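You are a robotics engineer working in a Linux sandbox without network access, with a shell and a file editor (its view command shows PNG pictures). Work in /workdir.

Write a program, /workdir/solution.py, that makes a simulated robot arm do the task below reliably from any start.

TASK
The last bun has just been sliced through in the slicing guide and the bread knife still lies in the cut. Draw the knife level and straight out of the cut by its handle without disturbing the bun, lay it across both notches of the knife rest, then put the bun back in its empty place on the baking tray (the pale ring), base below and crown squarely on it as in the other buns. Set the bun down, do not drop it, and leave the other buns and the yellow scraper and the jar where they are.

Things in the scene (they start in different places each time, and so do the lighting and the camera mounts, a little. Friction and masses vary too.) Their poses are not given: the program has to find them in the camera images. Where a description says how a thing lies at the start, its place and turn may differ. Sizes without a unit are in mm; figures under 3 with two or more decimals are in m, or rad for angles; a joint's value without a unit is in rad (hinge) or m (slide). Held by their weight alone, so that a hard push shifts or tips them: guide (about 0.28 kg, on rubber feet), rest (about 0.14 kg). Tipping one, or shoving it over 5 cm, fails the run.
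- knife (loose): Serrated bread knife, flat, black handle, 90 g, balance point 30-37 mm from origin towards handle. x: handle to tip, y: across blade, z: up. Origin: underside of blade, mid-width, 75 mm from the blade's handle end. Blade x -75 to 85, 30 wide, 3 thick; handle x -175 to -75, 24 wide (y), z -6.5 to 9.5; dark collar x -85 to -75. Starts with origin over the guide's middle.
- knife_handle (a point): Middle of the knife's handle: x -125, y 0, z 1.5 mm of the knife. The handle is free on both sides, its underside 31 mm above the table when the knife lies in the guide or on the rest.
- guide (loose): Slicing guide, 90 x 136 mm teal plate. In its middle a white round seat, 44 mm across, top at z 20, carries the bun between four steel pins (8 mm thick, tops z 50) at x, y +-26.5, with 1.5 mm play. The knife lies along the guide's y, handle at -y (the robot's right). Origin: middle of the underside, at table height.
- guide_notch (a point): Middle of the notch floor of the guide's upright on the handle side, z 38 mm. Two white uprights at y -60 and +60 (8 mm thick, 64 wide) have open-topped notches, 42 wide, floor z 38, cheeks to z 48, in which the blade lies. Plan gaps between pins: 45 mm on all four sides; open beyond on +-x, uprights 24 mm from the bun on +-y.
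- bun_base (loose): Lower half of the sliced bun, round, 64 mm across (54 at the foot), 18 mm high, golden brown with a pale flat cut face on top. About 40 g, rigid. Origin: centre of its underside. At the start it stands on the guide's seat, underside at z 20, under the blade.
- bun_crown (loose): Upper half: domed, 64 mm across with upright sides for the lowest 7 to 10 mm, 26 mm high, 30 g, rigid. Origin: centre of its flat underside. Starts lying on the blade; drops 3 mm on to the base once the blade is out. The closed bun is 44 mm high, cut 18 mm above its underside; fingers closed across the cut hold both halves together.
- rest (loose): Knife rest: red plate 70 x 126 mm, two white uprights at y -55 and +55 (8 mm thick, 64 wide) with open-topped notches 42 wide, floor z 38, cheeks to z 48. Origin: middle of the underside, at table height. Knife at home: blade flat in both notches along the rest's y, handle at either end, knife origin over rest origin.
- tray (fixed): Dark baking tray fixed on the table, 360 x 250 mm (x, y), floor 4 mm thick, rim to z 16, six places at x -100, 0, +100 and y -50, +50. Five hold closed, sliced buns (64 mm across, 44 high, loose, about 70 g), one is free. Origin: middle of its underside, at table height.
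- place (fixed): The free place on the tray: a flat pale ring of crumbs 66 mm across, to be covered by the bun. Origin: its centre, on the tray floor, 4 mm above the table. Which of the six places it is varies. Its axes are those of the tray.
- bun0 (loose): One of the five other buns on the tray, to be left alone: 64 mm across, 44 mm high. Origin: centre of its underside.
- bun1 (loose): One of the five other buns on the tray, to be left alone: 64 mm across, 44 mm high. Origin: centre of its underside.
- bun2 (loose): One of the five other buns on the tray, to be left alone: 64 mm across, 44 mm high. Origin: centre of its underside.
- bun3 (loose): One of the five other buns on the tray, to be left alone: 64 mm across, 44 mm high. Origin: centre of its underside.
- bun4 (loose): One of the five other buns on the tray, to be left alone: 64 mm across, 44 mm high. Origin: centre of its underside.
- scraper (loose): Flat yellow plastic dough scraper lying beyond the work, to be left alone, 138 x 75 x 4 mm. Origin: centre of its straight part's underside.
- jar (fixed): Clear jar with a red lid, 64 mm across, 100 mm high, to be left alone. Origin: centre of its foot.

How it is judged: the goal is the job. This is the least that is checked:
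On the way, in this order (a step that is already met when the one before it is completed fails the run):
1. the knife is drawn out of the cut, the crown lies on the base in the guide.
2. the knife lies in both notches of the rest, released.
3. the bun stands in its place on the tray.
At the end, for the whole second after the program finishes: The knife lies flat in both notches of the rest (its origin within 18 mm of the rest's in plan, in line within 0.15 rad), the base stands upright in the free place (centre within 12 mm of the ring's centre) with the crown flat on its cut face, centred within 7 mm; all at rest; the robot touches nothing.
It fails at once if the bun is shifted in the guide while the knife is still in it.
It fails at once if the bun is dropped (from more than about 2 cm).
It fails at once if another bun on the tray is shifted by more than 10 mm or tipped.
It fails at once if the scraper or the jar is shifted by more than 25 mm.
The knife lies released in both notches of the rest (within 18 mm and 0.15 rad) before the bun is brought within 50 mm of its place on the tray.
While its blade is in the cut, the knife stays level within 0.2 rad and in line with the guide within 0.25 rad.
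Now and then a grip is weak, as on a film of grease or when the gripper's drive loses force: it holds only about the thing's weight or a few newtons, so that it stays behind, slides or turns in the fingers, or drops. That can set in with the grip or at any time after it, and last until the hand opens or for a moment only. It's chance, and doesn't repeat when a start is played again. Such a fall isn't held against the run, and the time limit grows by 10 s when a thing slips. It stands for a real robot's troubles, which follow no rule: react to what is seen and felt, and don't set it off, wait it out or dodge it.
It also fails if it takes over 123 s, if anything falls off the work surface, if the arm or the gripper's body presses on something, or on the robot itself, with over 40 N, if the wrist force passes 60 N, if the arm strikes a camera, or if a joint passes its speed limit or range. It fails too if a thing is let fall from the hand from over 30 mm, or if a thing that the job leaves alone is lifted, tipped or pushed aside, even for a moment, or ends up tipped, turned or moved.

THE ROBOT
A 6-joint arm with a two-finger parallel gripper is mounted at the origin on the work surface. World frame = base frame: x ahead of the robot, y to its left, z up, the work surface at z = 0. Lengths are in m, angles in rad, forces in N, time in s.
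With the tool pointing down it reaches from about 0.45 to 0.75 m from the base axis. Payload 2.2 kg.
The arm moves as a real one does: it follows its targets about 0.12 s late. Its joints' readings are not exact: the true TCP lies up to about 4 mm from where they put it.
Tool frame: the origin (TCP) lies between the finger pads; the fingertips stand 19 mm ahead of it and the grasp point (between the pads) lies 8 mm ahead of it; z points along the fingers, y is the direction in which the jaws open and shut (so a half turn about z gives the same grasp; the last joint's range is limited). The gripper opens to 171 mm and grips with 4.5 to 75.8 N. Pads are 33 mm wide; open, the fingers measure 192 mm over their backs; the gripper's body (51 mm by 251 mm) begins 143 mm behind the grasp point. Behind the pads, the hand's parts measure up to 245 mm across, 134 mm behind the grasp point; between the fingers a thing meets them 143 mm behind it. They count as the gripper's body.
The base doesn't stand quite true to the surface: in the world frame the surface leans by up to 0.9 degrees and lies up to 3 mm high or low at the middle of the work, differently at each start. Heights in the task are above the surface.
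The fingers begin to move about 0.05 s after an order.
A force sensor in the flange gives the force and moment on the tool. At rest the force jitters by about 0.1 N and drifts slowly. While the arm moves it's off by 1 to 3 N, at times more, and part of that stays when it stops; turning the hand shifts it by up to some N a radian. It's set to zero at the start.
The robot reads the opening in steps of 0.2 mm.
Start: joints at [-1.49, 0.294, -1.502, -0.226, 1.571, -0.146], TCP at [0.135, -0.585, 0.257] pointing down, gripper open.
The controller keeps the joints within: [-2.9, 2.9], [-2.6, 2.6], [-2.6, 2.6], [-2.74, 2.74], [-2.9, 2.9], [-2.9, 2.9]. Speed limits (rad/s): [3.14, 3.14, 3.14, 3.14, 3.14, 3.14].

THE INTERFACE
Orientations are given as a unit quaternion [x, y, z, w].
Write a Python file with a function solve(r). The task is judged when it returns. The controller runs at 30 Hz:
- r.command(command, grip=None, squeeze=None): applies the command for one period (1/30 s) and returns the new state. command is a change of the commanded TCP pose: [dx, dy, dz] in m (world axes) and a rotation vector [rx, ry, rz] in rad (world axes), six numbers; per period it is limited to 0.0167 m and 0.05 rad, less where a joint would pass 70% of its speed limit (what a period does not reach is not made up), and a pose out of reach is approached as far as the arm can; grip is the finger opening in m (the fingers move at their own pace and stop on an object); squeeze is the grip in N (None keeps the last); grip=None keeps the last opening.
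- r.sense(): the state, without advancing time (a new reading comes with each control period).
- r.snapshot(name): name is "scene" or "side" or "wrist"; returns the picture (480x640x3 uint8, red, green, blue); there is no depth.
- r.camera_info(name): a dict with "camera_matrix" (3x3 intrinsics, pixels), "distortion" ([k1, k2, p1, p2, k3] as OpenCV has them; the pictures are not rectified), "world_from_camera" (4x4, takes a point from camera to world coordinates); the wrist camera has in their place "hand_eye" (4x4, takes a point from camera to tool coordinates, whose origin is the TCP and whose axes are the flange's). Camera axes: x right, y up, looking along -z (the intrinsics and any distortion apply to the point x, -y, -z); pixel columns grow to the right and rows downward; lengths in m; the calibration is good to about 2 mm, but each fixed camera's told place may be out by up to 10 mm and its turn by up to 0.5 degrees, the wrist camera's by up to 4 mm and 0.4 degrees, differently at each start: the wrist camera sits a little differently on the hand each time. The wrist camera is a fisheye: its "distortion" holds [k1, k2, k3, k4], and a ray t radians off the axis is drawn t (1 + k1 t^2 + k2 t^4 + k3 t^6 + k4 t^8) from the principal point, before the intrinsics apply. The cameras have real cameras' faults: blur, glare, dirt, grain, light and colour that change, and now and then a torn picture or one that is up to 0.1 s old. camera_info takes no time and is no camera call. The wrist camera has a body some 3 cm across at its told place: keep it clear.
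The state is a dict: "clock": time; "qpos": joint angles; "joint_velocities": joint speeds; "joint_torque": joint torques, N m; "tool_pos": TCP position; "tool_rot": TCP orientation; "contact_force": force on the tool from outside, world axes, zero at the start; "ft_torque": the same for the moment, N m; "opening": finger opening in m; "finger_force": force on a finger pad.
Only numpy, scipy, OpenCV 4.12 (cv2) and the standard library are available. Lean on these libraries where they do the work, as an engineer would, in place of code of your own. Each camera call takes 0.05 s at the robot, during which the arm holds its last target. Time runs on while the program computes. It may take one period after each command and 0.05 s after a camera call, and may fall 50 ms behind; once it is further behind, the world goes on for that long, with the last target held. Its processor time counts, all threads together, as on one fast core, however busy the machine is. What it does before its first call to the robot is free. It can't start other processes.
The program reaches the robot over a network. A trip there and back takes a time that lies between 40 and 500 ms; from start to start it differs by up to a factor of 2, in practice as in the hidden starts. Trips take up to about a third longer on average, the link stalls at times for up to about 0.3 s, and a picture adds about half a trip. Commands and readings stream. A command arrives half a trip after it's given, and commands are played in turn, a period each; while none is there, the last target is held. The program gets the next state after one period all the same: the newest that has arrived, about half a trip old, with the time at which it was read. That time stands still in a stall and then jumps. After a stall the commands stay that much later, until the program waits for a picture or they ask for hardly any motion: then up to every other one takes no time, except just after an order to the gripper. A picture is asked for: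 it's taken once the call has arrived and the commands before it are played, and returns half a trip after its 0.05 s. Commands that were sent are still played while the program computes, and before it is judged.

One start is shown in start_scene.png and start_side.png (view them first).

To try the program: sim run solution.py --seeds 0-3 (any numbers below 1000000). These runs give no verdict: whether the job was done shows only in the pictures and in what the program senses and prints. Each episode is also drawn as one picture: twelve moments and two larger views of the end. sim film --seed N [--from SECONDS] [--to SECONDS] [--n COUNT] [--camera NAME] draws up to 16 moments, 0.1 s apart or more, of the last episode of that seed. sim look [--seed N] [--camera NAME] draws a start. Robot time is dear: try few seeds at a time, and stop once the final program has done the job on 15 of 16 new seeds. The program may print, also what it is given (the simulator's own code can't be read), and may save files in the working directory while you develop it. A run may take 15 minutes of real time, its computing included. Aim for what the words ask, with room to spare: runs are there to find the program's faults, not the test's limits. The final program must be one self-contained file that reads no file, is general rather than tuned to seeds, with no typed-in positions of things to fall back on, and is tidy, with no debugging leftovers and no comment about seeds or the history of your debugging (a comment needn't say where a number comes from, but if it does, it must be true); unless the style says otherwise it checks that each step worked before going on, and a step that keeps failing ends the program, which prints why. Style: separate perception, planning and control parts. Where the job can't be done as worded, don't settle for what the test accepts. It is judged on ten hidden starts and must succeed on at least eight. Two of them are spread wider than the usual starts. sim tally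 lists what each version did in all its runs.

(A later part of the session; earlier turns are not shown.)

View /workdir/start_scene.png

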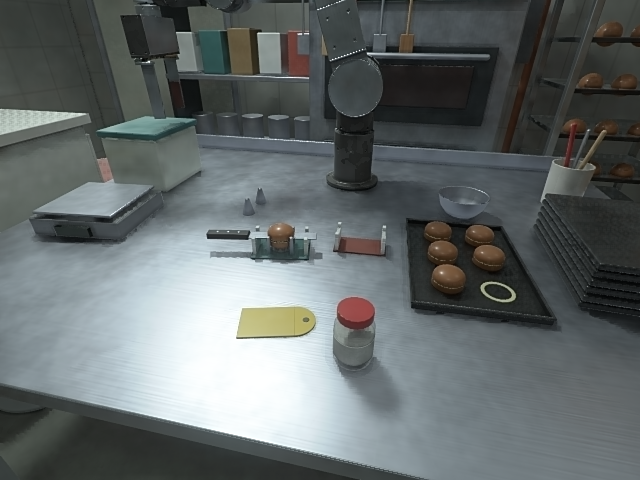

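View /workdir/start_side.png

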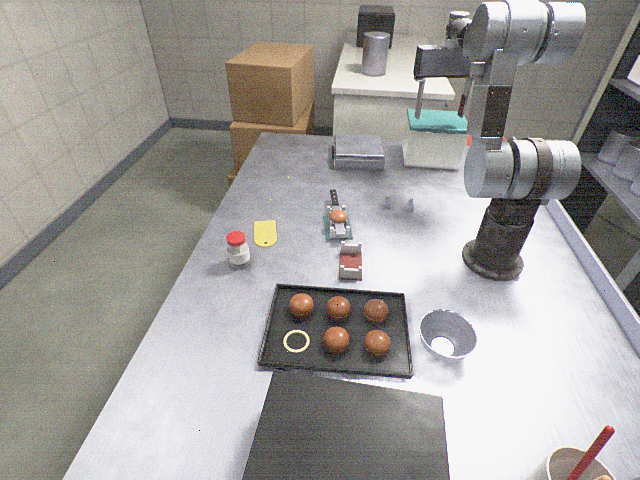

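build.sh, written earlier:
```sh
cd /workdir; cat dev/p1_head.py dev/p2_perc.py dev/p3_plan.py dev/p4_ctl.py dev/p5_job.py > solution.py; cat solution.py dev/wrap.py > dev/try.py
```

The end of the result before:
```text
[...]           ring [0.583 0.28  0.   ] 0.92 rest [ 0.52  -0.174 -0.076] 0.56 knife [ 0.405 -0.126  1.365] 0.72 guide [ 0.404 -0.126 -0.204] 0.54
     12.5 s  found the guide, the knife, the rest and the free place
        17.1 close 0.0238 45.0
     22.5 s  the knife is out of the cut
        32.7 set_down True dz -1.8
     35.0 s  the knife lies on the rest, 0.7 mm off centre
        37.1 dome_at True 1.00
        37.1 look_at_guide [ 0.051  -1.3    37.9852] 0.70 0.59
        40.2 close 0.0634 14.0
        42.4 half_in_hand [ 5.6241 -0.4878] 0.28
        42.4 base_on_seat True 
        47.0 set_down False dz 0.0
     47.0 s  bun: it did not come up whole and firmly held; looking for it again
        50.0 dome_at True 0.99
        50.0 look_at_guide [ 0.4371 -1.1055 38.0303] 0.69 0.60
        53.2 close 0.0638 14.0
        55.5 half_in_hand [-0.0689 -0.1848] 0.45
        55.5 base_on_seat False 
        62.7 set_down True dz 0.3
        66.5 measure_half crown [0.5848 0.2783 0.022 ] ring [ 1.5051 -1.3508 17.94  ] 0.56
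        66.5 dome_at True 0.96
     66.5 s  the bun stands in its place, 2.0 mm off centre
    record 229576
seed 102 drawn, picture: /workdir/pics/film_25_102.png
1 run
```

```bash
cd /workdir && sh dev/build.sh; wc -l solution.py dev/p*.py; cat dev/p4_ctl.py dev/p5_job.py
```

```bash
cd /workdir && cat dev/p1_head.py dev/p3_plan.py; sim tally
```

```text
  1650 solution.py
   140 dev/p1_head.py
   637 dev/p2_perc.py
   235 dev/p3_plan.py
   181 dev/p4_ctl.py
   457 dev/p5_job.py
    34 dev/pad.py
  3334 total
# ======================================================================================
# Control
# ======================================================================================

RATE = 30           # control periods per second
TURN_SPEED = 1.3


class Slip(Exception):
    """The thing did not stay in the fingers as it was gripped."""


class Arm:
    """Smooth motions of the hand in the table frame, the gripper, and pictures."""

    def __init__(self, robot, scene):
        self.robot, self.scene = robot, scene
        self.cameras = {name: robot.camera_info(name) for name in ("scene", "side", "wrist")}
        self.state = robot.sense()
        self.target = self.reported()       # the commanded pose, 4x4 in the world frame
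        self.orders = {}
        self.force = 0.0                    # the grip force last ordered
        self.width = 0.0                    # of the thing last gripped
        self.last_held = self.state         # the last reading at which it was in the fingers

    def reported(self, state=None):
        """The hand's 4x4 world pose according to a reading, the newest if none is given."""
        state = state or self.state
        T = np.eye(4)
        T[:3, :3] = Rotation.from_quat(state["tool_rot"]).as_matrix()
        T[:3, 3] = state["tool_pos"]
        return T @ FLIP

    @property
    def pose(self):
        return pose_of(self.scene.to_table(self.target))

    def step(self, target=None):
        """Command one period, towards a 4x4 world pose or standing still."""
        change = np.zeros(6)
        if target is not None:
            change[:3] = target[:3, 3] - self.target[:3, 3]
            change[3:] = Rotation.from_matrix(target[:3, :3] @ self.target[:3, :3].T).as_rotvec()
            self.target = target
        self.state = self.robot.command(change, **self.orders)
        self.orders = {}
        if self.holds():
            self.last_held = self.state

    def hold(self, seconds):
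        for _ in range(round(seconds * RATE)):
            self.step()

    def move(self, goal, speed=.35, via=None, ramp=.5, until=None):
        """Go to a pose, straight or on the curve with control point 'via', with soft ends.

        If 'until' comes true on the way, the hand brakes there and False is returned.
        """
        start, goal = pose_of(self.target), self.scene.to_arm(goal)
        via = (start + goal) / 2 if via is None else self.scene.to_arm(via)
        length = 2 * max(norm(via[:3] - start[:3]), norm(goal[:3] - via[:3]))
        periods = int(RATE * max(length / speed, norm(goal[3:] - start[3:]) / TURN_SPEED)) + 1
        steps = np.convolve(np.ones(periods), np.hanning(int(ramp * RATE) + 2)[1:-1])
        share, pace = 0.0, 1.0
        for step in steps / steps.sum():
            if pace < 1 or (until and until()):
                pace -= 1 / 8
            if pace <= 0:
                break
            share += step * pace
            self.step(frame(*bezier(start, via, goal, share)))
        return pace == 1

    def travel(self, goal):
        """Move the empty hand to a pose, above everything on the table and within reach."""
        start = self.pose
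        if norm(goal[:2] - start[:2]) < 15 * MM and abs(goal[5] - start[5]) < .3:
            return self.move(goal, .25)
        if start[2] < TRAVEL_Z - 15 * MM:
            start = at_height(start, TRAVEL_Z)
            self.move(start, .25, ramp=.35)
        over = at_height(goal, max(goal[2], TRAVEL_Z))
        middle = (start + over) / 2
        self.move(over, via=2 * reachable(middle) - middle)
        if goal[2] < over[2]:
            self.move(goal, .25, ramp=.35)

    def still(self, within=.012):
        return np.abs(self.state["joint_velocities"]).max() < within

    def settle(self):
        """Wait until the readings show the hand at rest at its target."""
        for _ in range(int(1.5 * RATE)):
            self.step()
            if self.still() and norm(self.reported()[:3, 3] - self.target[:3, 3]) < 1.5 * MM:
                break

    def look(self, camera="wrist"):
        """A picture with the hand at rest. Later motions start from where it really is."""
        if camera != "wrist":
            return View(self.robot.snapshot(camera), self.cameras[camera])
        for _ in range(3):
            self.hold(.35)
            picture = self.robot.snapshot(camera)
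            self.state = self.robot.sense()
            if self.still(.03):
                break
        self.target = self.reported()
        return View(picture, self.cameras[camera], self.reported(), self.state["opening"])

    def open(self, opening, wait=False):
        self.orders["grip"] = opening
        for _ in range(2 * RATE * wait):
            self.step()
            if self.state["opening"] > opening - 2 * MM:
                break

    def squeeze(self, force):
        self.orders["squeeze"] = self.force = force

    def close(self, force):
        """Shut the fingers and wait until they have stopped.

        They are sent only a little past the thing's width, so that they still straddle it if it
        slips out under the hand.
        """
        self.squeeze(force)
        self.orders["grip"] = self.width - 4 * MM
        before = self.state
        for _ in range(3 * RATE):
            self.step()
            stopped = self.state["finger_force"] > 0 or self.state["opening"] < self.width - 3 * MM
            if not stopped or abs(self.state["opening"] - before["opening"]) > .5 * MM:
                before = self.state
            elif self.state["clock"] - before["clock"] > .25:
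                break

    def holds(self):
        return -2.5 * MM < self.state["opening"] - self.width < 4 * MM

    def firm(self):
        """Whether the fingers are on the thing and press with about the force ordered."""
        return self.holds() and self.state["finger_force"] > .85 * self.force

    def grip(self, width, force):
        """Close on a thing that lies safely; a grip that feels weak is taken afresh."""
        self.width = width
        self.hold(.2)
        for _ in range(5):
            self.close(force)
            if not self.holds():
                raise Slip("the fingers did not close on it")
            if self.firm():
                return
            print("the grip feels weak; opening and gripping again")
            self.open(width + 10 * MM, wait=True)
        raise Failure("the gripper keeps losing its force")

    def set_down(self, pose, beyond):
        """Lower to just over a pose, then creep until the load is felt. True if it was."""
        if not self.move(at_height(pose, pose[2] + 4.5 * MM), .05, until=lambda: not self.holds()):
            raise Slip("it left the fingers on the way down")
        self.settle()
        forces = []
        for _ in range(6):
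            self.step()
            forces.append(self.state["contact_force"][2])
        free = np.mean(forces)
        here = self.pose
        heights = np.r_[np.arange(here[2], pose[2] - beyond, -3.5 * MM / RATE),
                        np.full(int(.9 * RATE), pose[2] - beyond)]
        for z in heights:
            self.step(frame(*self.scene.to_arm(at_height(here, z))))
            forces.append(self.state["contact_force"][2])
            if np.mean(forces[-3:]) - free > 2.0:
                touch = self.scene.to_table(self.reported())[2, 3]
                self.move(at_height(here, max(touch, z)), .02, ramp=.15)
                return True
        return False


# ======================================================================================
# The job
# ======================================================================================

KNIFE_SQUEEZE = 45.0
GENTLE_SQUEEZE = 14.0
BALANCED = 30 * MM      # drawn less than this, the knife still lies safely in the guide
ATTEMPTS = 4
WHOLE = ("base", "crown")


class Job:
    """Survey the table, stow the knife, return the bun; each step is checked and may be retried."""

    def __init__(self, robot):
        self.scene = Scene()
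        self.things = self.scene.things
        self.planner = Planner(self.scene)
        self.arm = Arm(robot, self.scene)
        self.gripped = None     # the knife's pose in the hand as it was gripped
        self.squared = False    # whether the crown is known to sit squarely on the base
        self.last_jaws = 0.0    # the hand's yaw when it last let go of the bun

    def run(self):
        self.survey()
        self.stow_knife()
        self.return_bun()

    def report(self, text):
        print(f"{self.arm.state['clock']:5.1f} s  {text}")

    def look_from(self, pose):
        self.arm.travel(pose)
        return self.arm.look()

    # ---- survey ----------------------------------------------------------------------

    def survey(self):
        """An overview, a close look at each thing, and one fit of everything to all of them."""
        scene, things = self.scene, self.things
        fixed = [self.arm.look("scene"), self.arm.look("side")]
        views = [self.look_from(OVERVIEW)]
        guides = scene.vote(fixed + views, GUIDE_PATTERN)
        rests = scene.vote(fixed + views, REST_PATTERN, scene.outside(guides[0], .06))
        scene.find_tray(views, guides[0])
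        self.arm.open(.15)
        for _ in range(2):
            views.append(self.look_from(viewpoint(scene.tray, np.pi / 2, .17, .09)))
            scene.find_tray(views, guides[0])
            if things["ring"].support > .35:
                break
        views.append(self.confirm("rest", scene.find_rest, rests, 65 * MM))
        views.append(self.confirm("guide", scene.find_guide, guides, 110 * MM))
        scene.calibrate(views)
        scene.find_bystanders(fixed, views)
        for name in ("guide", "knife", "rest", "ring"):
            if things[name].support < .3:
                raise Failure(f"the {name} cannot be made out in the pictures")
        self.report("found the guide, the knife, the rest and the free place")

    def confirm(self, name, find, places, ahead):
        """Look closely at the likeliest places until the thing is made out; return that view."""
        # The best place gets a second look from another side, in case of glare.
        for near, aside in [(places[0], 0), (places[0], .08)] + [(near, 0) for near in places[1:]]:
            pose = viewpoint(near, np.pi / 2, ahead=ahead)
            pose[0] += aside * np.sign(np.mean(REACH) - pose[0])
            view = self.look_from(reachable(pose))
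            if find(view, near) > .4:
                return view
        raise Failure(f"the {name} cannot be found")

    # ---- knife -----------------------------------------------------------------------

    def stow_knife(self):
        for _ in range(ATTEMPTS):
            try:
                self.grip_knife()
                if self.blade_in_cut():
                    self.draw_knife()
                self.lay_knife(self.carry_knife())
            except Slip as slip:
                self.report(f"knife: {slip}; letting go to grip it afresh")
                self.let_go_of_knife()
                self.locate_knife()
            if self.knife_is_home():
                off = norm(self.things["knife"].q[:2] - self.things["rest"].q[:2]) / MM
                return self.report(f"the knife lies on the rest, {off:.1f} mm off centre")
        raise Failure("the knife could not be laid on the rest")

    def knife_pose(self):
        """Where the knife is in the table frame or, once lost, where it left the fingers."""
        knife = self.things["knife"]
        if not knife.held:
            return knife.q
        hand = self.arm.target if self.arm.holds() else self.arm.reported(self.arm.last_held)
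        return pose_of(self.scene.to_table(hand) @ knife.T)

    def drawn(self):
        """How far the knife's origin has moved from the guide's middle towards the handle side."""
        return -apply(inv(self.things["guide"].T), self.knife_pose()[:3])[1]

    def blade_in_cut(self):
        x, y, z, _, _, yaw = pose_of(inv(self.things["guide"].T) @ frame(*self.knife_pose()))
        return (abs(x) < 20 * MM and 12 * MM - DRAW_LENGTH < y < 30 * MM
                and abs(z - NOTCH_Z) < 15 * MM and abs(yaw - np.pi / 2) < .3)

    def knife_is_home(self):
        """Whether the blade lies flat in both notches with its origin over the rest's."""
        x, y, z, _, pitch, yaw = pose_of(inv(self.things["rest"].T) @ self.things["knife"].T)
        return (abs(x) + 55 * MM * abs(np.cos(yaw)) < 8 * MM and abs(y) < 15 * MM
                and abs(z - NOTCH_Z) < 6 * MM and abs(pitch) < .06)

    def grip_knife(self):
        arm = self.arm
        hand = self.planner.knife_grasp()
        arm.open(KNIFE_OPENING + 16 * MM)
        arm.travel(at_height(hand, max(hand[2] + 45 * MM, 85 * MM)))
        self.scene.fit([arm.look()], [self.things["knife"]], (3, 2))
        hand = self.planner.knife_grasp()
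        arm.open(KNIFE_OPENING)
        arm.move(hand, .08)
        arm.grip(HANDLE_WIDTH, KNIFE_SQUEEZE)
        self.gripped = pose_of(inv(frame(*hand)) @ self.things["knife"].T)
        self.gripped[[1, 3, 5]] = 0     # the jaws centre the handle and bring it into line
        self.things["knife"] = Body(KNIFE, self.gripped, held=True)

    def check_knife(self, view):
        """Update the knife's pose in the hand; return how far it has slid and tipped there."""
        if not self.arm.holds():
            raise Slip("it has left the fingers")
        knife = self.scene.knife_in_hand(view, self.gripped)
        slide = inv(knife.T)[0, 3] - inv(frame(*self.gripped))[0, 3]
        return abs(slide), abs(knife.q[4] - self.gripped[4])

    def draw_knife(self):
        """Draw the blade out level and along itself, stopping early on to see that it follows."""
        arm, in_hand = self.arm, self.gripped
        for stop in (18 * MM, DRAW_LENGTH, DRAW_LENGTH):
            if self.drawn() > stop - 6 * MM:
                continue
            level = pose_of(frame(*arm.pose) @ frame(*in_hand))
            level[2:5] = self.things["guide"].q[2] + NOTCH_Z + DRAW_LIFT, 0, 0
            goal = hand_for(shifted(level, self.drawn() - stop), in_hand)
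            arm.move(hand_for(level, in_hand), .03, ramp=.2)
            arm.move(goal, .06)
            view = arm.look()
            slide, _ = self.check_knife(view)
            if (slide > 5 * MM or not arm.firm()) and self.drawn() < BALANCED:
                raise Slip("it does not follow the hand")
        if self.blade_in_cut() or not arm.firm():
            raise Slip("it is not held firmly")
        cut = at_height(self.things["guide"].q, NOTCH_Z + 3 * MM)
        if self.scene.share(view, cut, "crumb") > self.scene.share(view, cut, "brown") + .6:
            raise Failure("the crown did not stay on the base when the knife was drawn")
        self.things["crown"] = Body(CROWN, at_height(self.things["crown"].q, NOTCH_Z))
< truncated lines 345-348 >
...return its pose in the hand there."""
        arm, things = self.arm, self.things
        level = pose_of(frame(*arm.pose) @ frame(*self.gripped))
        level[2:5] = KNIFE_CARRY_Z, 0, 0
        arm.move(hand_for(level, self.gripped), .1)
        slide, tip = self.check_knife(arm.look())
        if tip > .13 or slide > 15 * MM or not arm.firm():
            raise Slip("it has turned or slid in the fingers")
        in_hand = self.untipped()
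        goal = hand_for(at_height(self.planner.knife_home(in_hand), KNIFE_CARRY_Z), in_hand)
        outline = apply(things["knife"].T, KNIFE_OUTLINE[::4])
        via = self.planner.route(arm.pose, goal, outline, goal[2] - FINGERTIP, ["knife"])
        arrived = arm.move(goal, .25, via, until=lambda: not arm.firm())
        view = arm.look()
        slide, tip = self.check_knife(view)
        # A blade that has sunk no lower than the far notch is levelled by it on the way down.
        if not arrived or tip > .3 or slide > 15 * MM:
            raise Slip("the grip gave way on the way to the rest")
        before = things["rest"].q
        seen = self.scene.follow([view], "rest")
        if tip > .13 and (not seen or norm(things["rest"].q[:2] - before[:2]) > 4 * MM):
            raise Slip("its hanging tip has run into the rest")
        if not seen:
            self.look_again_at_rest()
        return self.untipped()

    def look_again_at_rest(self):
        """Look at the rest again with the hand drawn back, which also moves any glare."""
        arm = self.arm
        over = arm.pose
        arm.move(shifted(over, -.06), .15)
        seen = self.scene.follow([arm.look()], "rest")
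        arm.move(over, .15)
        if not seen:
            raise Slip("the rest cannot be made out under it")

    def untipped(self):
        """The knife's pose in the hand as it was gripped, moved along by any sliding since."""
        slide = inv(frame(*self.gripped))[0, 3] - inv(self.things["knife"].T)[0, 3]
        return shifted(self.gripped, slide)

    def lay_knife(self, in_hand):
        arm, things = self.arm, self.things
        home = self.planner.knife_home(in_hand)
        hand = hand_for(home, in_hand)
        arm.move(at_height(hand, arm.pose[2]), ramp=.3)
        arm.squeeze(GENTLE_SQUEEZE)     # lets the notches level the blade
        arm.set_down(hand, 7 * MM)
        arm.open(KNIFE_OPENING - 6 * MM, wait=True)
        arm.move(at_height(arm.pose, LOOK_Z), .2)
        arm.open(.1)
        things["knife"] = Body(KNIFE, home, (.01, .01, MM, 0, 0, .1))
        self.scene.fit([arm.look()], [things["knife"], things["rest"]], (5, 3, 2))
        if things["knife"].support < .45 or not self.knife_is_home():
            self.locate_knife()

    def let_go_of_knife(self):
        """Bring the handle down, unless the knife is lost or lies safely, and open the fingers."""
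        arm, knife = self.arm, self.things["knife"]
        safe = self.blade_in_cut() and self.drawn() < BALANCED
        if knife.held and arm.holds() and not safe:
            flat = frame(*self.untipped())
            hand = arm.pose
            # Going back while lowering keeps a hanging tip from being pushed along.
            hand = shifted(hand, -apply(flat, (.085, 0, 0))[0] * (1 - np.cos(self.knife_pose()[4])))
            if not self.blade_in_cut():
                handle = np.r_[apply(flat, HANDLE_OUTLINE), finger_outline(KNIFE_OPENING)]
                spot = self.planner.free_spot(hand, handle, ["knife"], apply(flat, BLADE_OUTLINE))
                if norm(spot[:2] - hand[:2]) > MM:
                    arm.move(spot, .12)
                hand = spot
            arm.squeeze(GENTLE_SQUEEZE)
            arm.move(np.r_[hand[:2], FINGERTIP + 5 * MM, 0, 0, hand[5]], .06)
            self.things["knife"] = Body(KNIFE, self.untipped(), held=True)
        self.things["knife"] = Body(KNIFE, self.knife_pose())
        arm.open(KNIFE_OPENING, wait=True)

    def locate_knife(self):
        """Find the knife afresh from two sides, and the guide and rest it may have pushed."""
        scene, last = self.scene, self.things["knife"].q
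        centre = viewpoint(apply(frame(*last), (-.06, 0, 0)), last[5], TRAVEL_Z + 10 * MM)
        self.arm.move(at_height(self.arm.pose, TRAVEL_Z), .25)
        self.arm.open(.16)
        views = [self.look_from(reachable(shifted(centre, y=side * .06))) for side in (-1, 1)]
        if scene.find_knife(views, last).support < .35:
            raise Failure("the knife cannot be found")
        for name in ("guide", "rest"):
            scene.follow(views, name)

    # ---- bun -------------------------------------------------------------------------

    def return_bun(self):
        """Bring the bun to its place, putting it together again if it comes apart on the way."""
        self.look_at_guide()
        for _ in range(2 * ATTEMPTS):
            base, crown, ring = (self.things[name].q for name in ("base", "crown", "ring"))
            apart = norm(crown[:2] - base[:2])
            placed = norm(base[:2] - ring[:2]) < 7 * MM
            closed = apart < 14 * MM and abs(crown[2] - base[2] - BASE_HEIGHT) < 5 * MM
            if placed and closed and self.squared:
                off = norm(crown[:2] - ring[:2]) / MM
                return self.report(f"the bun stands in its place, {off:.1f} mm off centre")
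            try:
                if placed and closed:
                    self.square_up()
                elif closed:
                    self.transfer(WHOLE, ring)
                elif apart < BUN_WIDTH - 10 * MM:      # the crown lies askew on the base
                    self.transfer(("crown",), self.spare_place(crown))
                elif placed or norm(crown[:2] - ring[:2]) < BUN_WIDTH + 6 * MM:
                    self.transfer(("crown",), at_height(base, base[2] + BASE_HEIGHT))
                else:
                    self.transfer(("base",), ring)
            except Slip as slip:
                self.report(f"bun: {slip}; looking for it again")
                self.rise()
                if closed and self.in_guide(base) and norm(self.arm.pose[:2] - base[:2]) < 40 * MM:
                    self.look_at_guide()
                else:
                    self.locate_halves()
        raise Failure("the bun could not be put in its place")

    def in_guide(self, pose):
        return norm(pose[:2] - self.things["guide"].q[:2]) < 4 * MM

    def nearer_yaw(self, yaw):
        """Of the two yaws that give the same grasp, the one nearer to the hand's."""
        here = self.arm.pose[5]
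        yaw = here + wrap(yaw - here, np.pi)
        return yaw if abs(yaw) < 2.6 else wrap(yaw + np.pi)

    def spare_place(self, near):
        """A pose on bare table with room for the crown and the fingers."""
        near = np.r_[near[:2], 0, 0, 0, self.arm.pose[5]]
        return self.planner.free_spot(near, SPARE_OUTLINE, ["crown"])

    def look_at_guide(self):
        """See that the bun is closed in the guide, and take the guide's pose from close by."""
        things, guide = self.things, self.things["guide"]
        self.arm.open(.11)
        yaw = self.nearer_yaw(guide.q[5] + np.pi / 2)
        view = self.look_from(viewpoint(guide.q, yaw, ahead=.02))
        things.pop("base", None)
        crown = things["crown"] = Body(CROWN, (*guide.q[:2], guide.q[2] + NOTCH_Z, 0, 0, 0), ROUND)
        self.scene.fit([view], [guide, crown], (6, 4, 3, 2))
        things["base"] = Body(BASE, at_height(guide.q, guide.q[2] + SEAT_Z))
        self.squared = True
        if not (min(crown.support, guide.support) > .3 and self.in_guide(crown.q)
                and self.scene.dome_at(view, crown.q)):
            self.locate_halves()

    def grasp_bun(self, names):
        """Grip one half, or both across the cut; return the fingertips' height on them."""
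        arm, things, guide = self.arm, self.things, self.things["guide"].q
        lowest, top = things[names[0]], things[names[-1]]
        tips = usual_tips = CROWN_TIPS if names[0] == "crown" else BASE_TIPS
        if self.in_guide(lowest.q):
            opening = BUN_OPENING
            hand = np.r_[guide[:2], lowest.q[2] + tips + FINGERTIP, 0, 0,
                         self.nearer_yaw(guide[5] + np.pi / 2)]
        else:
            hand, tips, opening = self.planner.loose_grasp(names, tips, arm.pose[5])
            arm.open(.11)
            self.scene.fit([self.look_from(at_height(hand, LOOK_Z))], [top], (5, 3, 2))
            for name in names:
                things[name] = Body(things[name].parts, at_height(top.q, things[name].q[2]), ROUND)
            hand, tips, opening = self.planner.loose_grasp(names, usual_tips, arm.pose[5])
        arm.open(opening)
        arm.travel(at_height(hand, LOOK_Z))
        arm.move(hand, .1)
        arm.grip(BUN_WIDTH, GENTLE_SQUEEZE)
        return tips

    def lift_bun(self, names, tips):
        """Lift what was grasped and see that all of it came; return how far ahead it sits."""
        arm, start = self.arm, self.arm.pose
        over = at_height(start, BUN_CARRY_Z + tips + FINGERTIP)
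        from_seat = names == WHOLE and self.in_guide(start)
        ahead = apply(inv(frame(*start)), self.things[names[0]].q[:3])[0]
        for name in names:
            del self.things[name]
        arm.move(over, .1)
        if from_seat:
            arm.move(shifted(over, -25 * MM), .1, ramp=.35)     # uncovers the seat
        view = arm.look()
        if not arm.holds():
            raise Slip("it stayed behind")
        underside = BASE_HEIGHT * (len(names) - 1) - tips - FINGERTIP
        top = self.scene.half_in_hand(view, names[-1], ahead, underside)
        if not arm.firm() or (from_seat and self.scene.base_on_seat(view)):
            arm.move(over, .1)
            arm.set_down(start, 0)
            raise Slip("it did not come up whole and firmly held")
        return top.q[0] if top.support > .4 and not from_seat else ahead

    def transfer(self, names, place):
        """Carry one half, or the closed bun, and set it down with its underside at 'place'."""
        arm = self.arm
        tips = self.grasp_bun(names)
        ahead = self.lift_bun(names, tips)
        beneath = WHOLE if names == ("crown",) else names
        hand, _ = self.planner.bun_hand(place, tips, arm.pose[5], beneath, ahead=ahead)
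        over = at_height(hand, arm.pose[2])
        arm.move(over, .25, self.planner.route(arm.pose, over, BUN_OUTLINE, BUN_CARRY_Z, names))
        arm.settle()
        if not arm.holds():
            raise Slip("it has left the fingers")
        if not arm.set_down(hand, 4 * MM) and names == WHOLE:
            arm.move(over, .15)
            spare = self.spare_place(over)
            arm.move(at_height(spare, over[2]))
            arm.set_down(at_height(spare, FINGERTIP + CROWN_TIPS), 0)
            raise Slip("no base was felt under the crown")
        self.rise()
        self.check_placed(names, place)

    def rise(self):
        """Open the fingers and take them up, clear of everything."""
        self.last_jaws = self.arm.pose[5]
        self.arm.open(BUN_OPENING, wait=True)
        self.arm.move(at_height(self.arm.pose, max(self.arm.pose[2], LOOK_Z)), .25)

    def check_placed(self, names, place):
        """Measure what has just been set down; a second view tells a whole bun from a crown."""
        arm, scene, top = self.arm, self.scene, names[-1]
        expected = at_height(place, place[2] + BASE_HEIGHT * (len(names) - 1))
        arm.open(.16)
        views = [arm.look()]
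        if top == "crown":
            sides = [shifted(at_height(arm.pose, TRAVEL_Z), -.03, y) for y in (-.09, .09)]
            sides.sort(key=lambda pose: abs(norm(pose[:2]) - np.mean(REACH)))
            views.append(self.look_from(sides[0]))
        body = scene.measure_half(views, top, place)
        dome = any(scene.dome_at(view, body.q) for view in views)
        if body.support < .3 or dome != (top == "crown") or abs(body.q[2] - expected[2]) > 8 * MM:
            raise Slip("it is not as it should be where it was set down")
        if names == WHOLE:
            self.things["base"] = Body(BASE, at_height(body.q, place[2]))
        elif top == "crown":
            self.squared = norm(body.q[:2] - self.things["base"].q[:2]) < 3.5 * MM

    def square_up(self):
        """Pinch the closed bun across the cut, at right angles to the last grasp."""
        arm, base = self.arm, self.things["base"].q
        yaw = self.last_jaws - np.copysign(np.pi / 2, self.last_jaws)
        hand, room = self.planner.bun_hand(base, BASE_TIPS, yaw, WHOLE, WIDE_OPENING, turns=4)
        if room < 2 * MM:
            raise Failure("there is no room for the fingers to square the crown on the base")
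        arm.open(WIDE_OPENING)
        arm.travel(at_height(hand, LOOK_Z))
        arm.move(hand, .1)
        arm.grip(BUN_WIDTH, GENTLE_SQUEEZE)
        self.rise()
        self.check_placed(WHOLE, base)
        self.squared = True

    def locate_halves(self):
        """Look over the way between the guide and the tray for the crown and the base."""
        arm, scene, things = self.arm, self.scene, self.things
        for name in WHOLE:
            things.pop(name, None)
        arm.open(.16)
        yaw = self.nearer_yaw(np.pi / 2)
        stops = list(np.linspace(things["guide"].q, things["ring"].q, 3))
        if norm(arm.pose[:2] - stops[2][:2]) < norm(arm.pose[:2] - stops[0][:2]):
            stops.reverse()
        views = [self.look_from(viewpoint(stop, yaw, .2, .12)) for stop in stops]
        scene.follow(views, "guide")
        crown = self.locate_half(views, "crown")
        if crown is None:
            raise Failure("the crown cannot be found lying the right way up")
        raised = crown[2] - scene.floor(crown)
        if abs(raised - BASE_HEIGHT) < 5 * MM or self.locate_half(views, "base") is None:
            if raised < BASE_HEIGHT / 2:
                raise Failure("the base cannot be found lying the right way up")
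            guide = things["guide"].q
            under = guide if norm(crown[:2] - guide[:2]) < 30 * MM else crown
            things["base"] = Body(BASE, at_height(under, scene.floor(under)))
        self.squared = self.in_guide(crown)

    def locate_half(self, views, name):
        """The pose of a bun half, with a closer look if the views do not settle it; or None."""
        scene = self.scene
        near = scene.spot_half(views, name)
        if near is None:
            return None
        body = scene.measure_half(views, name, near)
        if body.support < .5 or len(scene.outlines(views, [body])) < 2:
            close = self.look_from(reachable(shifted(viewpoint(near, self.arm.pose[5]), y=.07)))
            body = scene.measure_half([*views, close], name, near)
        return body.q if body.support > .35 else None


def solve(r):
    job = Job(r)
    try:
        job.run()
    except Failure as failure:
        job.report(f"stopping: {failure}")
```

```text
"""Draw the knife out of the sliced bun, lay it on its rest, put the bun back on the tray.

Parts, in this order: geometry and models, perception, planning, control, the job.
Lengths are in m and angles in rad, except that models and stencils are written in mm.

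A pose is six numbers: x, y, z, roll, pitch, yaw. The table frame is the world frame laid on
the measured work surface. The hand frame is the tool frame turned over, so that its z points
up: x is towards the wrist camera, y is the direction of the jaws.
"""
import itertools

import cv2
import numpy as np
from numpy.lib.stride_tricks import sliding_window_view
from numpy.linalg import inv, norm
from scipy.ndimage import map_coordinates
from scipy.spatial import ConvexHull
from scipy.spatial.transform import Rotation

cv2.setNumThreads(1)
MM = 1e-3


class Failure(Exception):
    """A step that cannot be completed; the message says why."""


# ======================================================================================
# Geometry and models
# ======================================================================================

FLIP = np.diag([1.0, -1.0, -1.0, 1.0])


def frame(x=0.0, y=0.0, z=0.0, roll=0.0, pitch=0.0, yaw=0.0):
    T = np.eye(4)
    T[:3, :3] = Rotation.from_euler("xyz", [roll, pitch, yaw]).as_matrix()
    T[:3, 3] = x, y, z
    return T


def pose_of(T):
    return np.r_[T[:3, 3], Rotation.from_matrix(T[:3, :3]).as_euler("xyz")]


def apply(T, points):
    return np.asarray(points) @ T[:3, :3].T + T[:3, 3]


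def wrap(angle, period=2 * np.pi):
    return (angle + period / 2) % period - period / 2


def at_height(pose, z):
    return np.r_[pose[:2], z, pose[3:]]


def shifted(pose, x=0.0, y=0.0, z=0.0):
    """The pose moved along its own axes."""
    return np.r_[apply(frame(*pose), (x, y, z)), pose[3:]]


# How the inside of an outline differs from its outside, as weights on red, green, blue.
CUES = {"red": (1, -.5, -.5), "teal": (-1, .5, .5), "crust": (.8, 0, -.8),
        "dark": (-.33, -.33, -.33), "light": (.33, .33, .33), "any": (0, 0, 0)}


class Part:
    """A convex piece of a model. A part without a cue only hides what is behind it."""

    def __init__(self, points_mm, cue=None, solid=True):
        self.points = np.array(points_mm, float) * MM
        self.cue = cue
        self.centre = self.points.mean(0)
        self.radius = norm(self.points - self.centre, axis=1).max()
        self.planes = None
        if solid:
            self.planes = np.unique(ConvexHull(self.points).equations.round(7), axis=0)


def box(xs, ys, zs, cue=None):
    return Part(list(itertools.product(xs, ys, zs)), cue)


def turned(profile, cue=None, x=0.0, y=0.0, sides=28):
    """A part turned about z from (radius, height) pairs; one pair gives a flat disc."""
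    angles = np.arange(sides) * 2 * np.pi / sides
    points = [(x + r * np.cos(a), y + r * np.sin(a), z) for r, z in profile for a in angles]
    return Part(points, cue, solid=len(profile) > 1)


def uprights(distance, foot):
    parts = []
    for y in (-distance, distance):
        ys = (y - 4, y + 4)
        parts += [box((-32, 32), ys, (foot, 38), "any"),
                  box((-32, -21), ys, (foot, 48), "any"), box((21, 32), ys, (foot, 48), "any")]
    return parts


def hand_parts(opening):
    """Gripper body, pads and fingers in the hand frame; the pads as measured in pictures."""
    parts = [box((-27, 27), (-126, 126), (133, 215))]
    for side in (-1, 1):
        inner = side * opening / 2 / MM
        parts.append(box((-15.3, 15.3), (inner, inner + side * 2.8), (-16, 65), "any"))
        parts.append(Part([(x, inner + side * y, z) for x in (-17, 17)
                           for y, z in ((3.5, -19), (11, -19), (3.5, 135), (24, 135))]))
    return parts


CROWN_PROFILE = [(32, 0), (32, 8), (30, 13.5), (25.5, 18.5), (18.5, 22.5), (9, 25.3), (1, 26)]
BASE_PROFILE = [(27, 0), (31, 6), (32, 12), (32, 18)]

GUIDE = ([box((-45, 45), (-68, 68), (2, 8), "teal"), turned([(22, 8), (22, 20)], sides=16)]
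         + uprights(60, 8)
         + [turned([(4, 8), (4, 50)], "any", x, y, 8)
            for x in (-26.5, 26.5) for y in (-26.5, 26.5)])
REST = [box((-35, 35), (-63, 63), (0, 6), "red")] + uprights(55, 6)
KNIFE = ([box((-174.3, -75), (-11.7, 11.7), (-6, 9.2), "dark"),
          box((-75, 85), (-15, 16.2), (0, 3), "any")]     # the teeth stand out on +y
         + [turned([(3, 10)], "light", x, sides=8) for x in (-150, -125, -100)])
CROWN = [turned(CROWN_PROFILE, "crust")]
BASE = [turned(BASE_PROFILE, "any")]
BUN = [turned(BASE_PROFILE + [(r, z + 18) for r, z in CROWN_PROFILE[1:]], "crust")]
RING = [turned([(33, 0)], "light"), turned([(25, 0)], "dark")]
CUT_FACE = [turned([(32, 0)], "light")]
SEAT = [turned([(22, 0)], "light")]
JAR = [turned([(32, 0), (32, 100)], sides=12)]
PLACES = np.array(list(itertools.product((-100, 0, 100), (-50, 50)))) * MM

NOTCH_Z = 38 * MM       # height of the notch floors of guide and rest, and of the cut
SEAT_Z = 20 * MM
TRAY_Z = 4 * MM
BASE_HEIGHT = 18 * MM
FINGERTIP = 19 * MM     # below the TCP
HANDLE_WIDTH = 24 * MM
BUN_WIDTH = 64 * MM


# ======================================================================================
# Planning
# ======================================================================================

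REACH = (0.41, 0.79)        # distances from the base axis at which the hand can point down
OVERVIEW = np.array([.47, 0, .28, 0, 0, 0])     # from here the wrist camera sees the work area
TRAVEL_Z = 140 * MM         # TCP height at which the empty fingers clear the jar
LOOK_Z = 132 * MM           # TCP height for close looks
KNIFE_CARRY_Z = 80 * MM     # of the blade; the fingers then clear the bun in the guide
BUN_CARRY_Z = 64 * MM       # of the bun's underside; it then clears pins, knife and other buns
DRAW_LIFT = 1.5 * MM        # keeps the blade off the notches and the bun's base
DRAW_LENGTH = 138 * MM      # the tip is then clear of the bun, and still over the near notch
KNIFE_OPENING = 44 * MM
BUN_OPENING = 80 * MM
TIGHT_OPENING = 71 * MM
WIDE_OPENING = 90 * MM      # for a bun whose halves may not be in line
BASE_TIPS = 6.5 * MM        # height of the fingertips above the underside of what they grip
CROWN_TIPS = 2.5 * MM


class Footprint:
    """A rounded rectangle in plan, with the height of what stands on it."""

    def __init__(self, pose, half_x, half_y, radius, height):
        self.back = inv(frame(pose[0], pose[1], yaw=pose[5]))
        self.half = np.array([half_x, half_y]) * MM
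        self.radius, self.height = radius * MM, height * MM

    def distance(self, points):
        beyond = np.abs(points[..., :2] @ self.back[:2, :2].T + self.back[:2, 3]) - self.half
        return norm(np.maximum(beyond, 0), axis=-1) + np.minimum(beyond.max(-1), 0) - self.radius


def rectangle(xs, ys):
    """Points every 5 mm or less on the border of a rectangle given in mm."""
    along_x, along_y = (np.linspace(*span, int(np.ptp(span) / 5) + 2) for span in (xs, ys))
    return np.array([(x, y, 0) for x in along_x for y in ys]
                    + [(x, y, 0) for x in xs for y in along_y]) * MM


def finger_outline(opening):
    inner = opening / 2 / MM
    return np.concatenate([rectangle((-17, 17), (side * inner, side * (inner + 12)))
                           for side in (-1, 1)])


HANDLE_OUTLINE = rectangle((-175, -75), (-12, 12))
BLADE_OUTLINE = rectangle((-75, 85), (-15, 15))
KNIFE_OUTLINE = np.concatenate([HANDLE_OUTLINE, BLADE_OUTLINE])
BUN_OUTLINE = np.concatenate([turned([(32, 0)], sides=12).points, finger_outline(BUN_WIDTH)[::5]])
SPARE_OUTLINE = turned([(56, 0)]).points


def reachable(pose):
    """The pose, moved radially as far as needed to be within the arm's reach."""
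    radius = norm(pose[:2])
    return np.r_[np.array(pose[:2]) * np.clip(radius, *REACH) / radius, pose[2:]]


def wrist_margin(pose):
    """How far the last joint is from its limits; the arm's plane lies 87 mm beside the TCP."""
    first_joint = np.arctan2(pose[1], pose[0]) - np.arcsin(.087 / norm(pose[:2]))
    return min(2.9 - abs(first_joint - pose[5]), np.pi - abs(pose[5]))


def viewpoint(target, yaw, z=LOOK_Z, ahead=65 * MM):
    """A hand pose from which the wrist camera looks down on a point, clear of the fingers."""
    return reachable(shifted(np.array([target[0], target[1], z, 0, 0, yaw]), -ahead))


def hand_for(thing_pose, in_hand):
    """The hand pose that brings a held thing to a pose."""
    return pose_of(frame(*thing_pose) @ inv(frame(*in_hand)))


def bezier(start, via, goal, share):
    share = np.asarray(share)[..., None]
    return (1 - share) ** 2 * start + 2 * share * (1 - share) * via + share ** 2 * goal


class Planner:
    """Chooses grasps, places and routes from what the scene holds."""

    def __init__(self, scene):
        self.scene = scene

    def obstacles(self, without=()):
        things, tray = self.scene.things, self.scene.tray
        guide, rest = things["guide"].q, things["rest"].q
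        found = {
            "guide": [Footprint(guide, 45, 68, 0, 8), Footprint(guide, 0, 0, 22, 20)]
            + [Footprint(shifted(guide, y=y * MM), 32, 4, 0, 48) for y in (-60, 60)]
            + [Footprint(shifted(guide, x * MM, y * MM), 0, 0, 4, 50)
               for x in (-26.5, 26.5) for y in (-26.5, 26.5)],
            "rest": [Footprint(rest, 35, 63, 0, 6)]
            + [Footprint(shifted(rest, y=y * MM), 32, 4, 0, 48) for y in (-55, 55)],
            "tray": [Footprint(tray, 180, 125, 0, 4)]
            + [Footprint(shifted(tray, x=x * MM), 3, 125, 0, 16) for x in (-177, 177)]
            + [Footprint(shifted(tray, y=y * MM), 180, 3, 0, 16) for y in (-122, 122)],
            "scraper": [Footprint(self.scene.scraper, 40, 72, 0, 4)],
            "jar": [Footprint(things["jar"].q, 0, 0, 36, 100)]}
        for name, body in things.items():
            if body.parts in (BUN, BASE, CROWN) and not body.held:
                top = apply(body.T, body.parts[0].points)[:, 2].max()
                found[name] = [Footprint(body.q, 0, 0, 32, top / MM)]
            elif body.parts is KNIFE and not body.held:
                found[name] = [Footprint(shifted(body.q, -45 * MM), 130, 15, 0, 48)]
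        return [area for name in found if name not in without for area in found[name]]

    @staticmethod
    def clearance(points, obstacles, above=0.0):
        """The least distance in plan from the points to any obstacle that rises over 'above'."""
        return min([1.0] + [o.distance(points).min() for o in obstacles if o.height > above])

    def route(self, start, goal, outline, underside, without):
        """The control point of a curve for carrying: short, and over bare table where it can be."""
        obstacles = self.obstacles(without)
        best = None
        for dx, dy in itertools.product(np.linspace(-.21, .21, 7), repeat=2):
            via = (start + goal) / 2 + (dx, dy, 0, 0, 0, 0)
            poses = bezier(start, via, goal, np.linspace(0, 1, 17))
            plan = (poses[:, 0] + 1j * poses[:, 1])[:, None] + np.outer(
                np.exp(1j * poses[:, 5]), outline[:, 0] + 1j * outline[:, 1])
            points = np.stack([plan.real, plan.imag], -1)
            cost = norm(np.diff(poses[:, :2], axis=0), axis=1).sum() + .3 * np.hypot(dx, dy)
            radii = norm(poses[:, :2], axis=1)
            cost += 50 * np.abs(radii - np.clip(radii, *REACH)).max()
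            covering = np.zeros(len(poses), bool)
            for obstacle in obstacles:
                gaps = obstacle.distance(points).min(1)
                covering |= gaps < 0
                if obstacle.height > underside - 8 * MM:
                    cost += 50 * np.maximum(25 * MM - gaps, 0).sum()
            cost += .3 * covering.mean()
            if best is None or cost < best[0]:
                best = cost, via
        return best[1]

    def knife_grasp(self):
        """A hand pose on the handle: near the balance point, wherever the fingers have room."""
        knife, obstacles = self.scene.things["knife"].q, self.obstacles(["knife"])
        options = []
        for x in (-102, -115, -130, -150):
            hand = shifted(knife, x * MM, 0, 5.5 * MM)
            hand[3:] = 0, np.clip(knife[4], -.2, .2), wrap(knife[5])
            points = apply(frame(*hand), finger_outline(KNIFE_OPENING))
            floor = max([0] + [o.height for o in obstacles if o.distance(points).min() < 3 * MM])
            lift = max(floor + FINGERTIP + 3 * MM + 17 * MM * abs(hand[4]) - hand[2], 0)
            options.append((lift - .08 * x * MM, lift, at_height(hand, hand[2] + lift)))
        _, lift, hand = min(options, key=lambda option: option[0])
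        if lift > 14 * MM or wrist_margin(hand) < .02:
            raise Failure("the knife lies where the fingers cannot get at its handle")
        return hand

    def knife_home(self, in_hand):
        """The knife's pose on the rest: centred if there is room, the handle at the freer end."""
        things = self.scene.things
        obstacles = self.obstacles(["rest", "knife"])
        # The knife must also leave room for the fingers at the guide and at the free place.
        obstacles += [Footprint(things["guide"].q, 54, 18, 0, 50),
                      Footprint(things["ring"].q, 0, 0, 36, 50)]
        fingers = apply(inv(frame(*in_hand)), finger_outline(KNIFE_OPENING - 6 * MM))
        outline = np.concatenate([KNIFE_OUTLINE, fingers])
        best = None
        for end, along, across, turn in itertools.product(
                (-1, 1), (0, 5, 10), (0, -2.5, 2.5), (0, -.045, .045)):
            if across and turn:
                continue
            rest = things["rest"].q
            heading = wrap(rest[5] + end * np.pi / 2)
            pose = np.r_[rest[:2], rest[2] + NOTCH_Z, 0, 0, heading]
            pose = shifted(pose, along * MM, across * MM)
            pose[5] += turn
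            hand = hand_for(pose, in_hand)
            room = self.clearance(apply(frame(*pose), outline), obstacles, 20 * MM)
            cost = (max(8 - room / MM, 0) + .15 * along + .5 * abs(across) + 28 * abs(turn)
                    + .2 * abs(heading - things["guide"].q[5] - np.pi / 2)
                    + norm(hand - reachable(hand)) / MM / 3 + 99 * (wrist_margin(hand) < .05))
            if best is None or cost < best[0]:
                best = cost, room, pose
        if best[1] < 0:
            raise Failure("there is no room for the knife's handle at either end of the rest")
        return best[2]

    def free_spot(self, hand, outline, without, blade=None):
        """The nearest hand pose, backwards for choice, with bare table under the outline.

        A knife's blade, given apart, may come to lie on the guide or the rest.
        """
        obstacles = self.obstacles(without)
        delicate = self.obstacles([*without, "guide", "rest"])
        steps = sorted(itertools.product(np.arange(-15, 16) * .02, repeat=2),
                       key=lambda s: np.hypot(s[0] * (1 if s[0] < 0 else 3), s[1] * 2))
        for x, y in steps:
            pose = shifted(np.r_[hand[:3], 0, 0, hand[5]], x, y)
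            points = apply(frame(*pose), outline)
            if (not REACH[0] < norm(pose[:2]) < REACH[1] or pose[0] < REACH[0] - .06
                    or self.clearance(points, obstacles) < 14 * MM):
                continue
            if blade is None or self.clearance(apply(frame(*pose), blade), delicate) > 8 * MM:
                return pose
        raise Failure("there is no free place on the table to put a thing down")

    def bun_hand(self, centre, tips, preferred, without, opening=BUN_OPENING, turns=16, ahead=0):
        """The hand around a bun half, fingertips 'tips' above its underside, and the room left.

        Of the yaws within 'turns' tenths of a radian, one with room and little turning is taken.
        The half sits 'ahead' of the middle of the pads.
        """
        obstacles, fingers = self.obstacles(without), finger_outline(opening)
        tips_z = centre[2] + tips
        options = []
        for yaw in preferred + np.arange(-turns, turns + 1) * .1:
            pose = shifted(np.r_[centre[:2], tips_z + FINGERTIP, 0, 0, yaw], -ahead)
            room = self.clearance(apply(frame(*pose), fingers), obstacles, tips_z - 1.5 * MM)
            merit = min(room / MM, 12) - 2 * abs(yaw - preferred) - 99 * (wrist_margin(pose) < .1)
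            options.append((merit, pose, room))
        return max(options, key=lambda option: option[0])[1:]

    def loose_grasp(self, names, tips, yaw):
        """(hand pose, fingertip height, opening) for halves that do not stand on the guide's seat.

        In a tight spot the jaws open less, take the half off the middle of the pads, or higher.
        """
        centre = self.scene.things[names[0]].q
        if norm(centre - reachable(centre)) > 15 * MM:
            raise Failure(f"the {names[0]} lies out of reach")
        openings = (BUN_OPENING, TIGHT_OPENING) if len(names) == 1 else (WIDE_OPENING, BUN_OPENING)
        for raised, opening, ahead in itertools.product((0, .003), openings, (0, .008, -.008)):
            hand, room = self.bun_hand(centre, tips + raised, yaw, names, opening, ahead=ahead)
            if room > 1.5 * MM:
                return hand, tips + raised, opening
        raise Failure(f"the {names[0]} lies where the fingers cannot get at it")


versions 1-2: 7 runs
version 3, dev/try.py: 1 runs, on seeds 3; peak wrist force 16 N, highest fall 3 mm, largest shift of a thing to be left alone 0 mm
version 4, dev/try.py: 1 runs, on seeds 3; peak wrist force 16 N, highest fall 0 mm, largest shift of a thing to be left alone 0 mm
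version 5, dev/try.py: 3 runs, on seeds 0,5-6; peak wrist force 21 N, highest fall 0 mm, largest shift of a thing to be left alone 0 mm
version 6, dev/try.py: 2 runs, on seeds 0,6; peak wrist force 13 N, highest fall 0 mm, largest shift of a thing to be left alone 0 mm
version 7, dev/try.py: 4 runs, on seeds 0,6-8; peak wrist force 15 N, highest fall 0 mm, largest shift of a thing to be left alone 0 mm
version 8, dev/inj_8.py: 1 runs, on seeds 8; peak wrist force 10 N, highest fall 0 mm, largest shift of a thing to be left alone 0 mm
version 9, dev/inj_2.py: 1 runs, on seeds 2; peak wrist force 13 N, highest fall 54 mm, largest shift of a thing to be left alone 0 mm
version 10, dev/inj_1.py: 1 runs, on seeds 1; peak wrist force 18 N, highest fall 60 mm, largest shift of a thing to be left alone 0 mm
version 11, dev/inj_4.py: 1 runs, on seeds 4; peak wrist force 38 N, highest fall 25 mm, largest shift of a thing to be left alone 0 mm
version 12, dev/inj_100.py: 1 runs, on seeds 100; peak wrist force 10 N, highest fall 20 mm, largest shift of a thing to be left alone 0 mm
version 13, dev/inj_4.py: 1 runs, on seeds 4; peak wrist force 53 N, highest fall 34 mm, largest shift of a thing to be left alone 0 mm
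version 14, dev/inj_102.py: 1 runs, on seeds 102; peak wrist force 8 N, highest fall 0 mm, largest shift of a thing to be left alone 0 mm
The program as it stands hasn't run.
```

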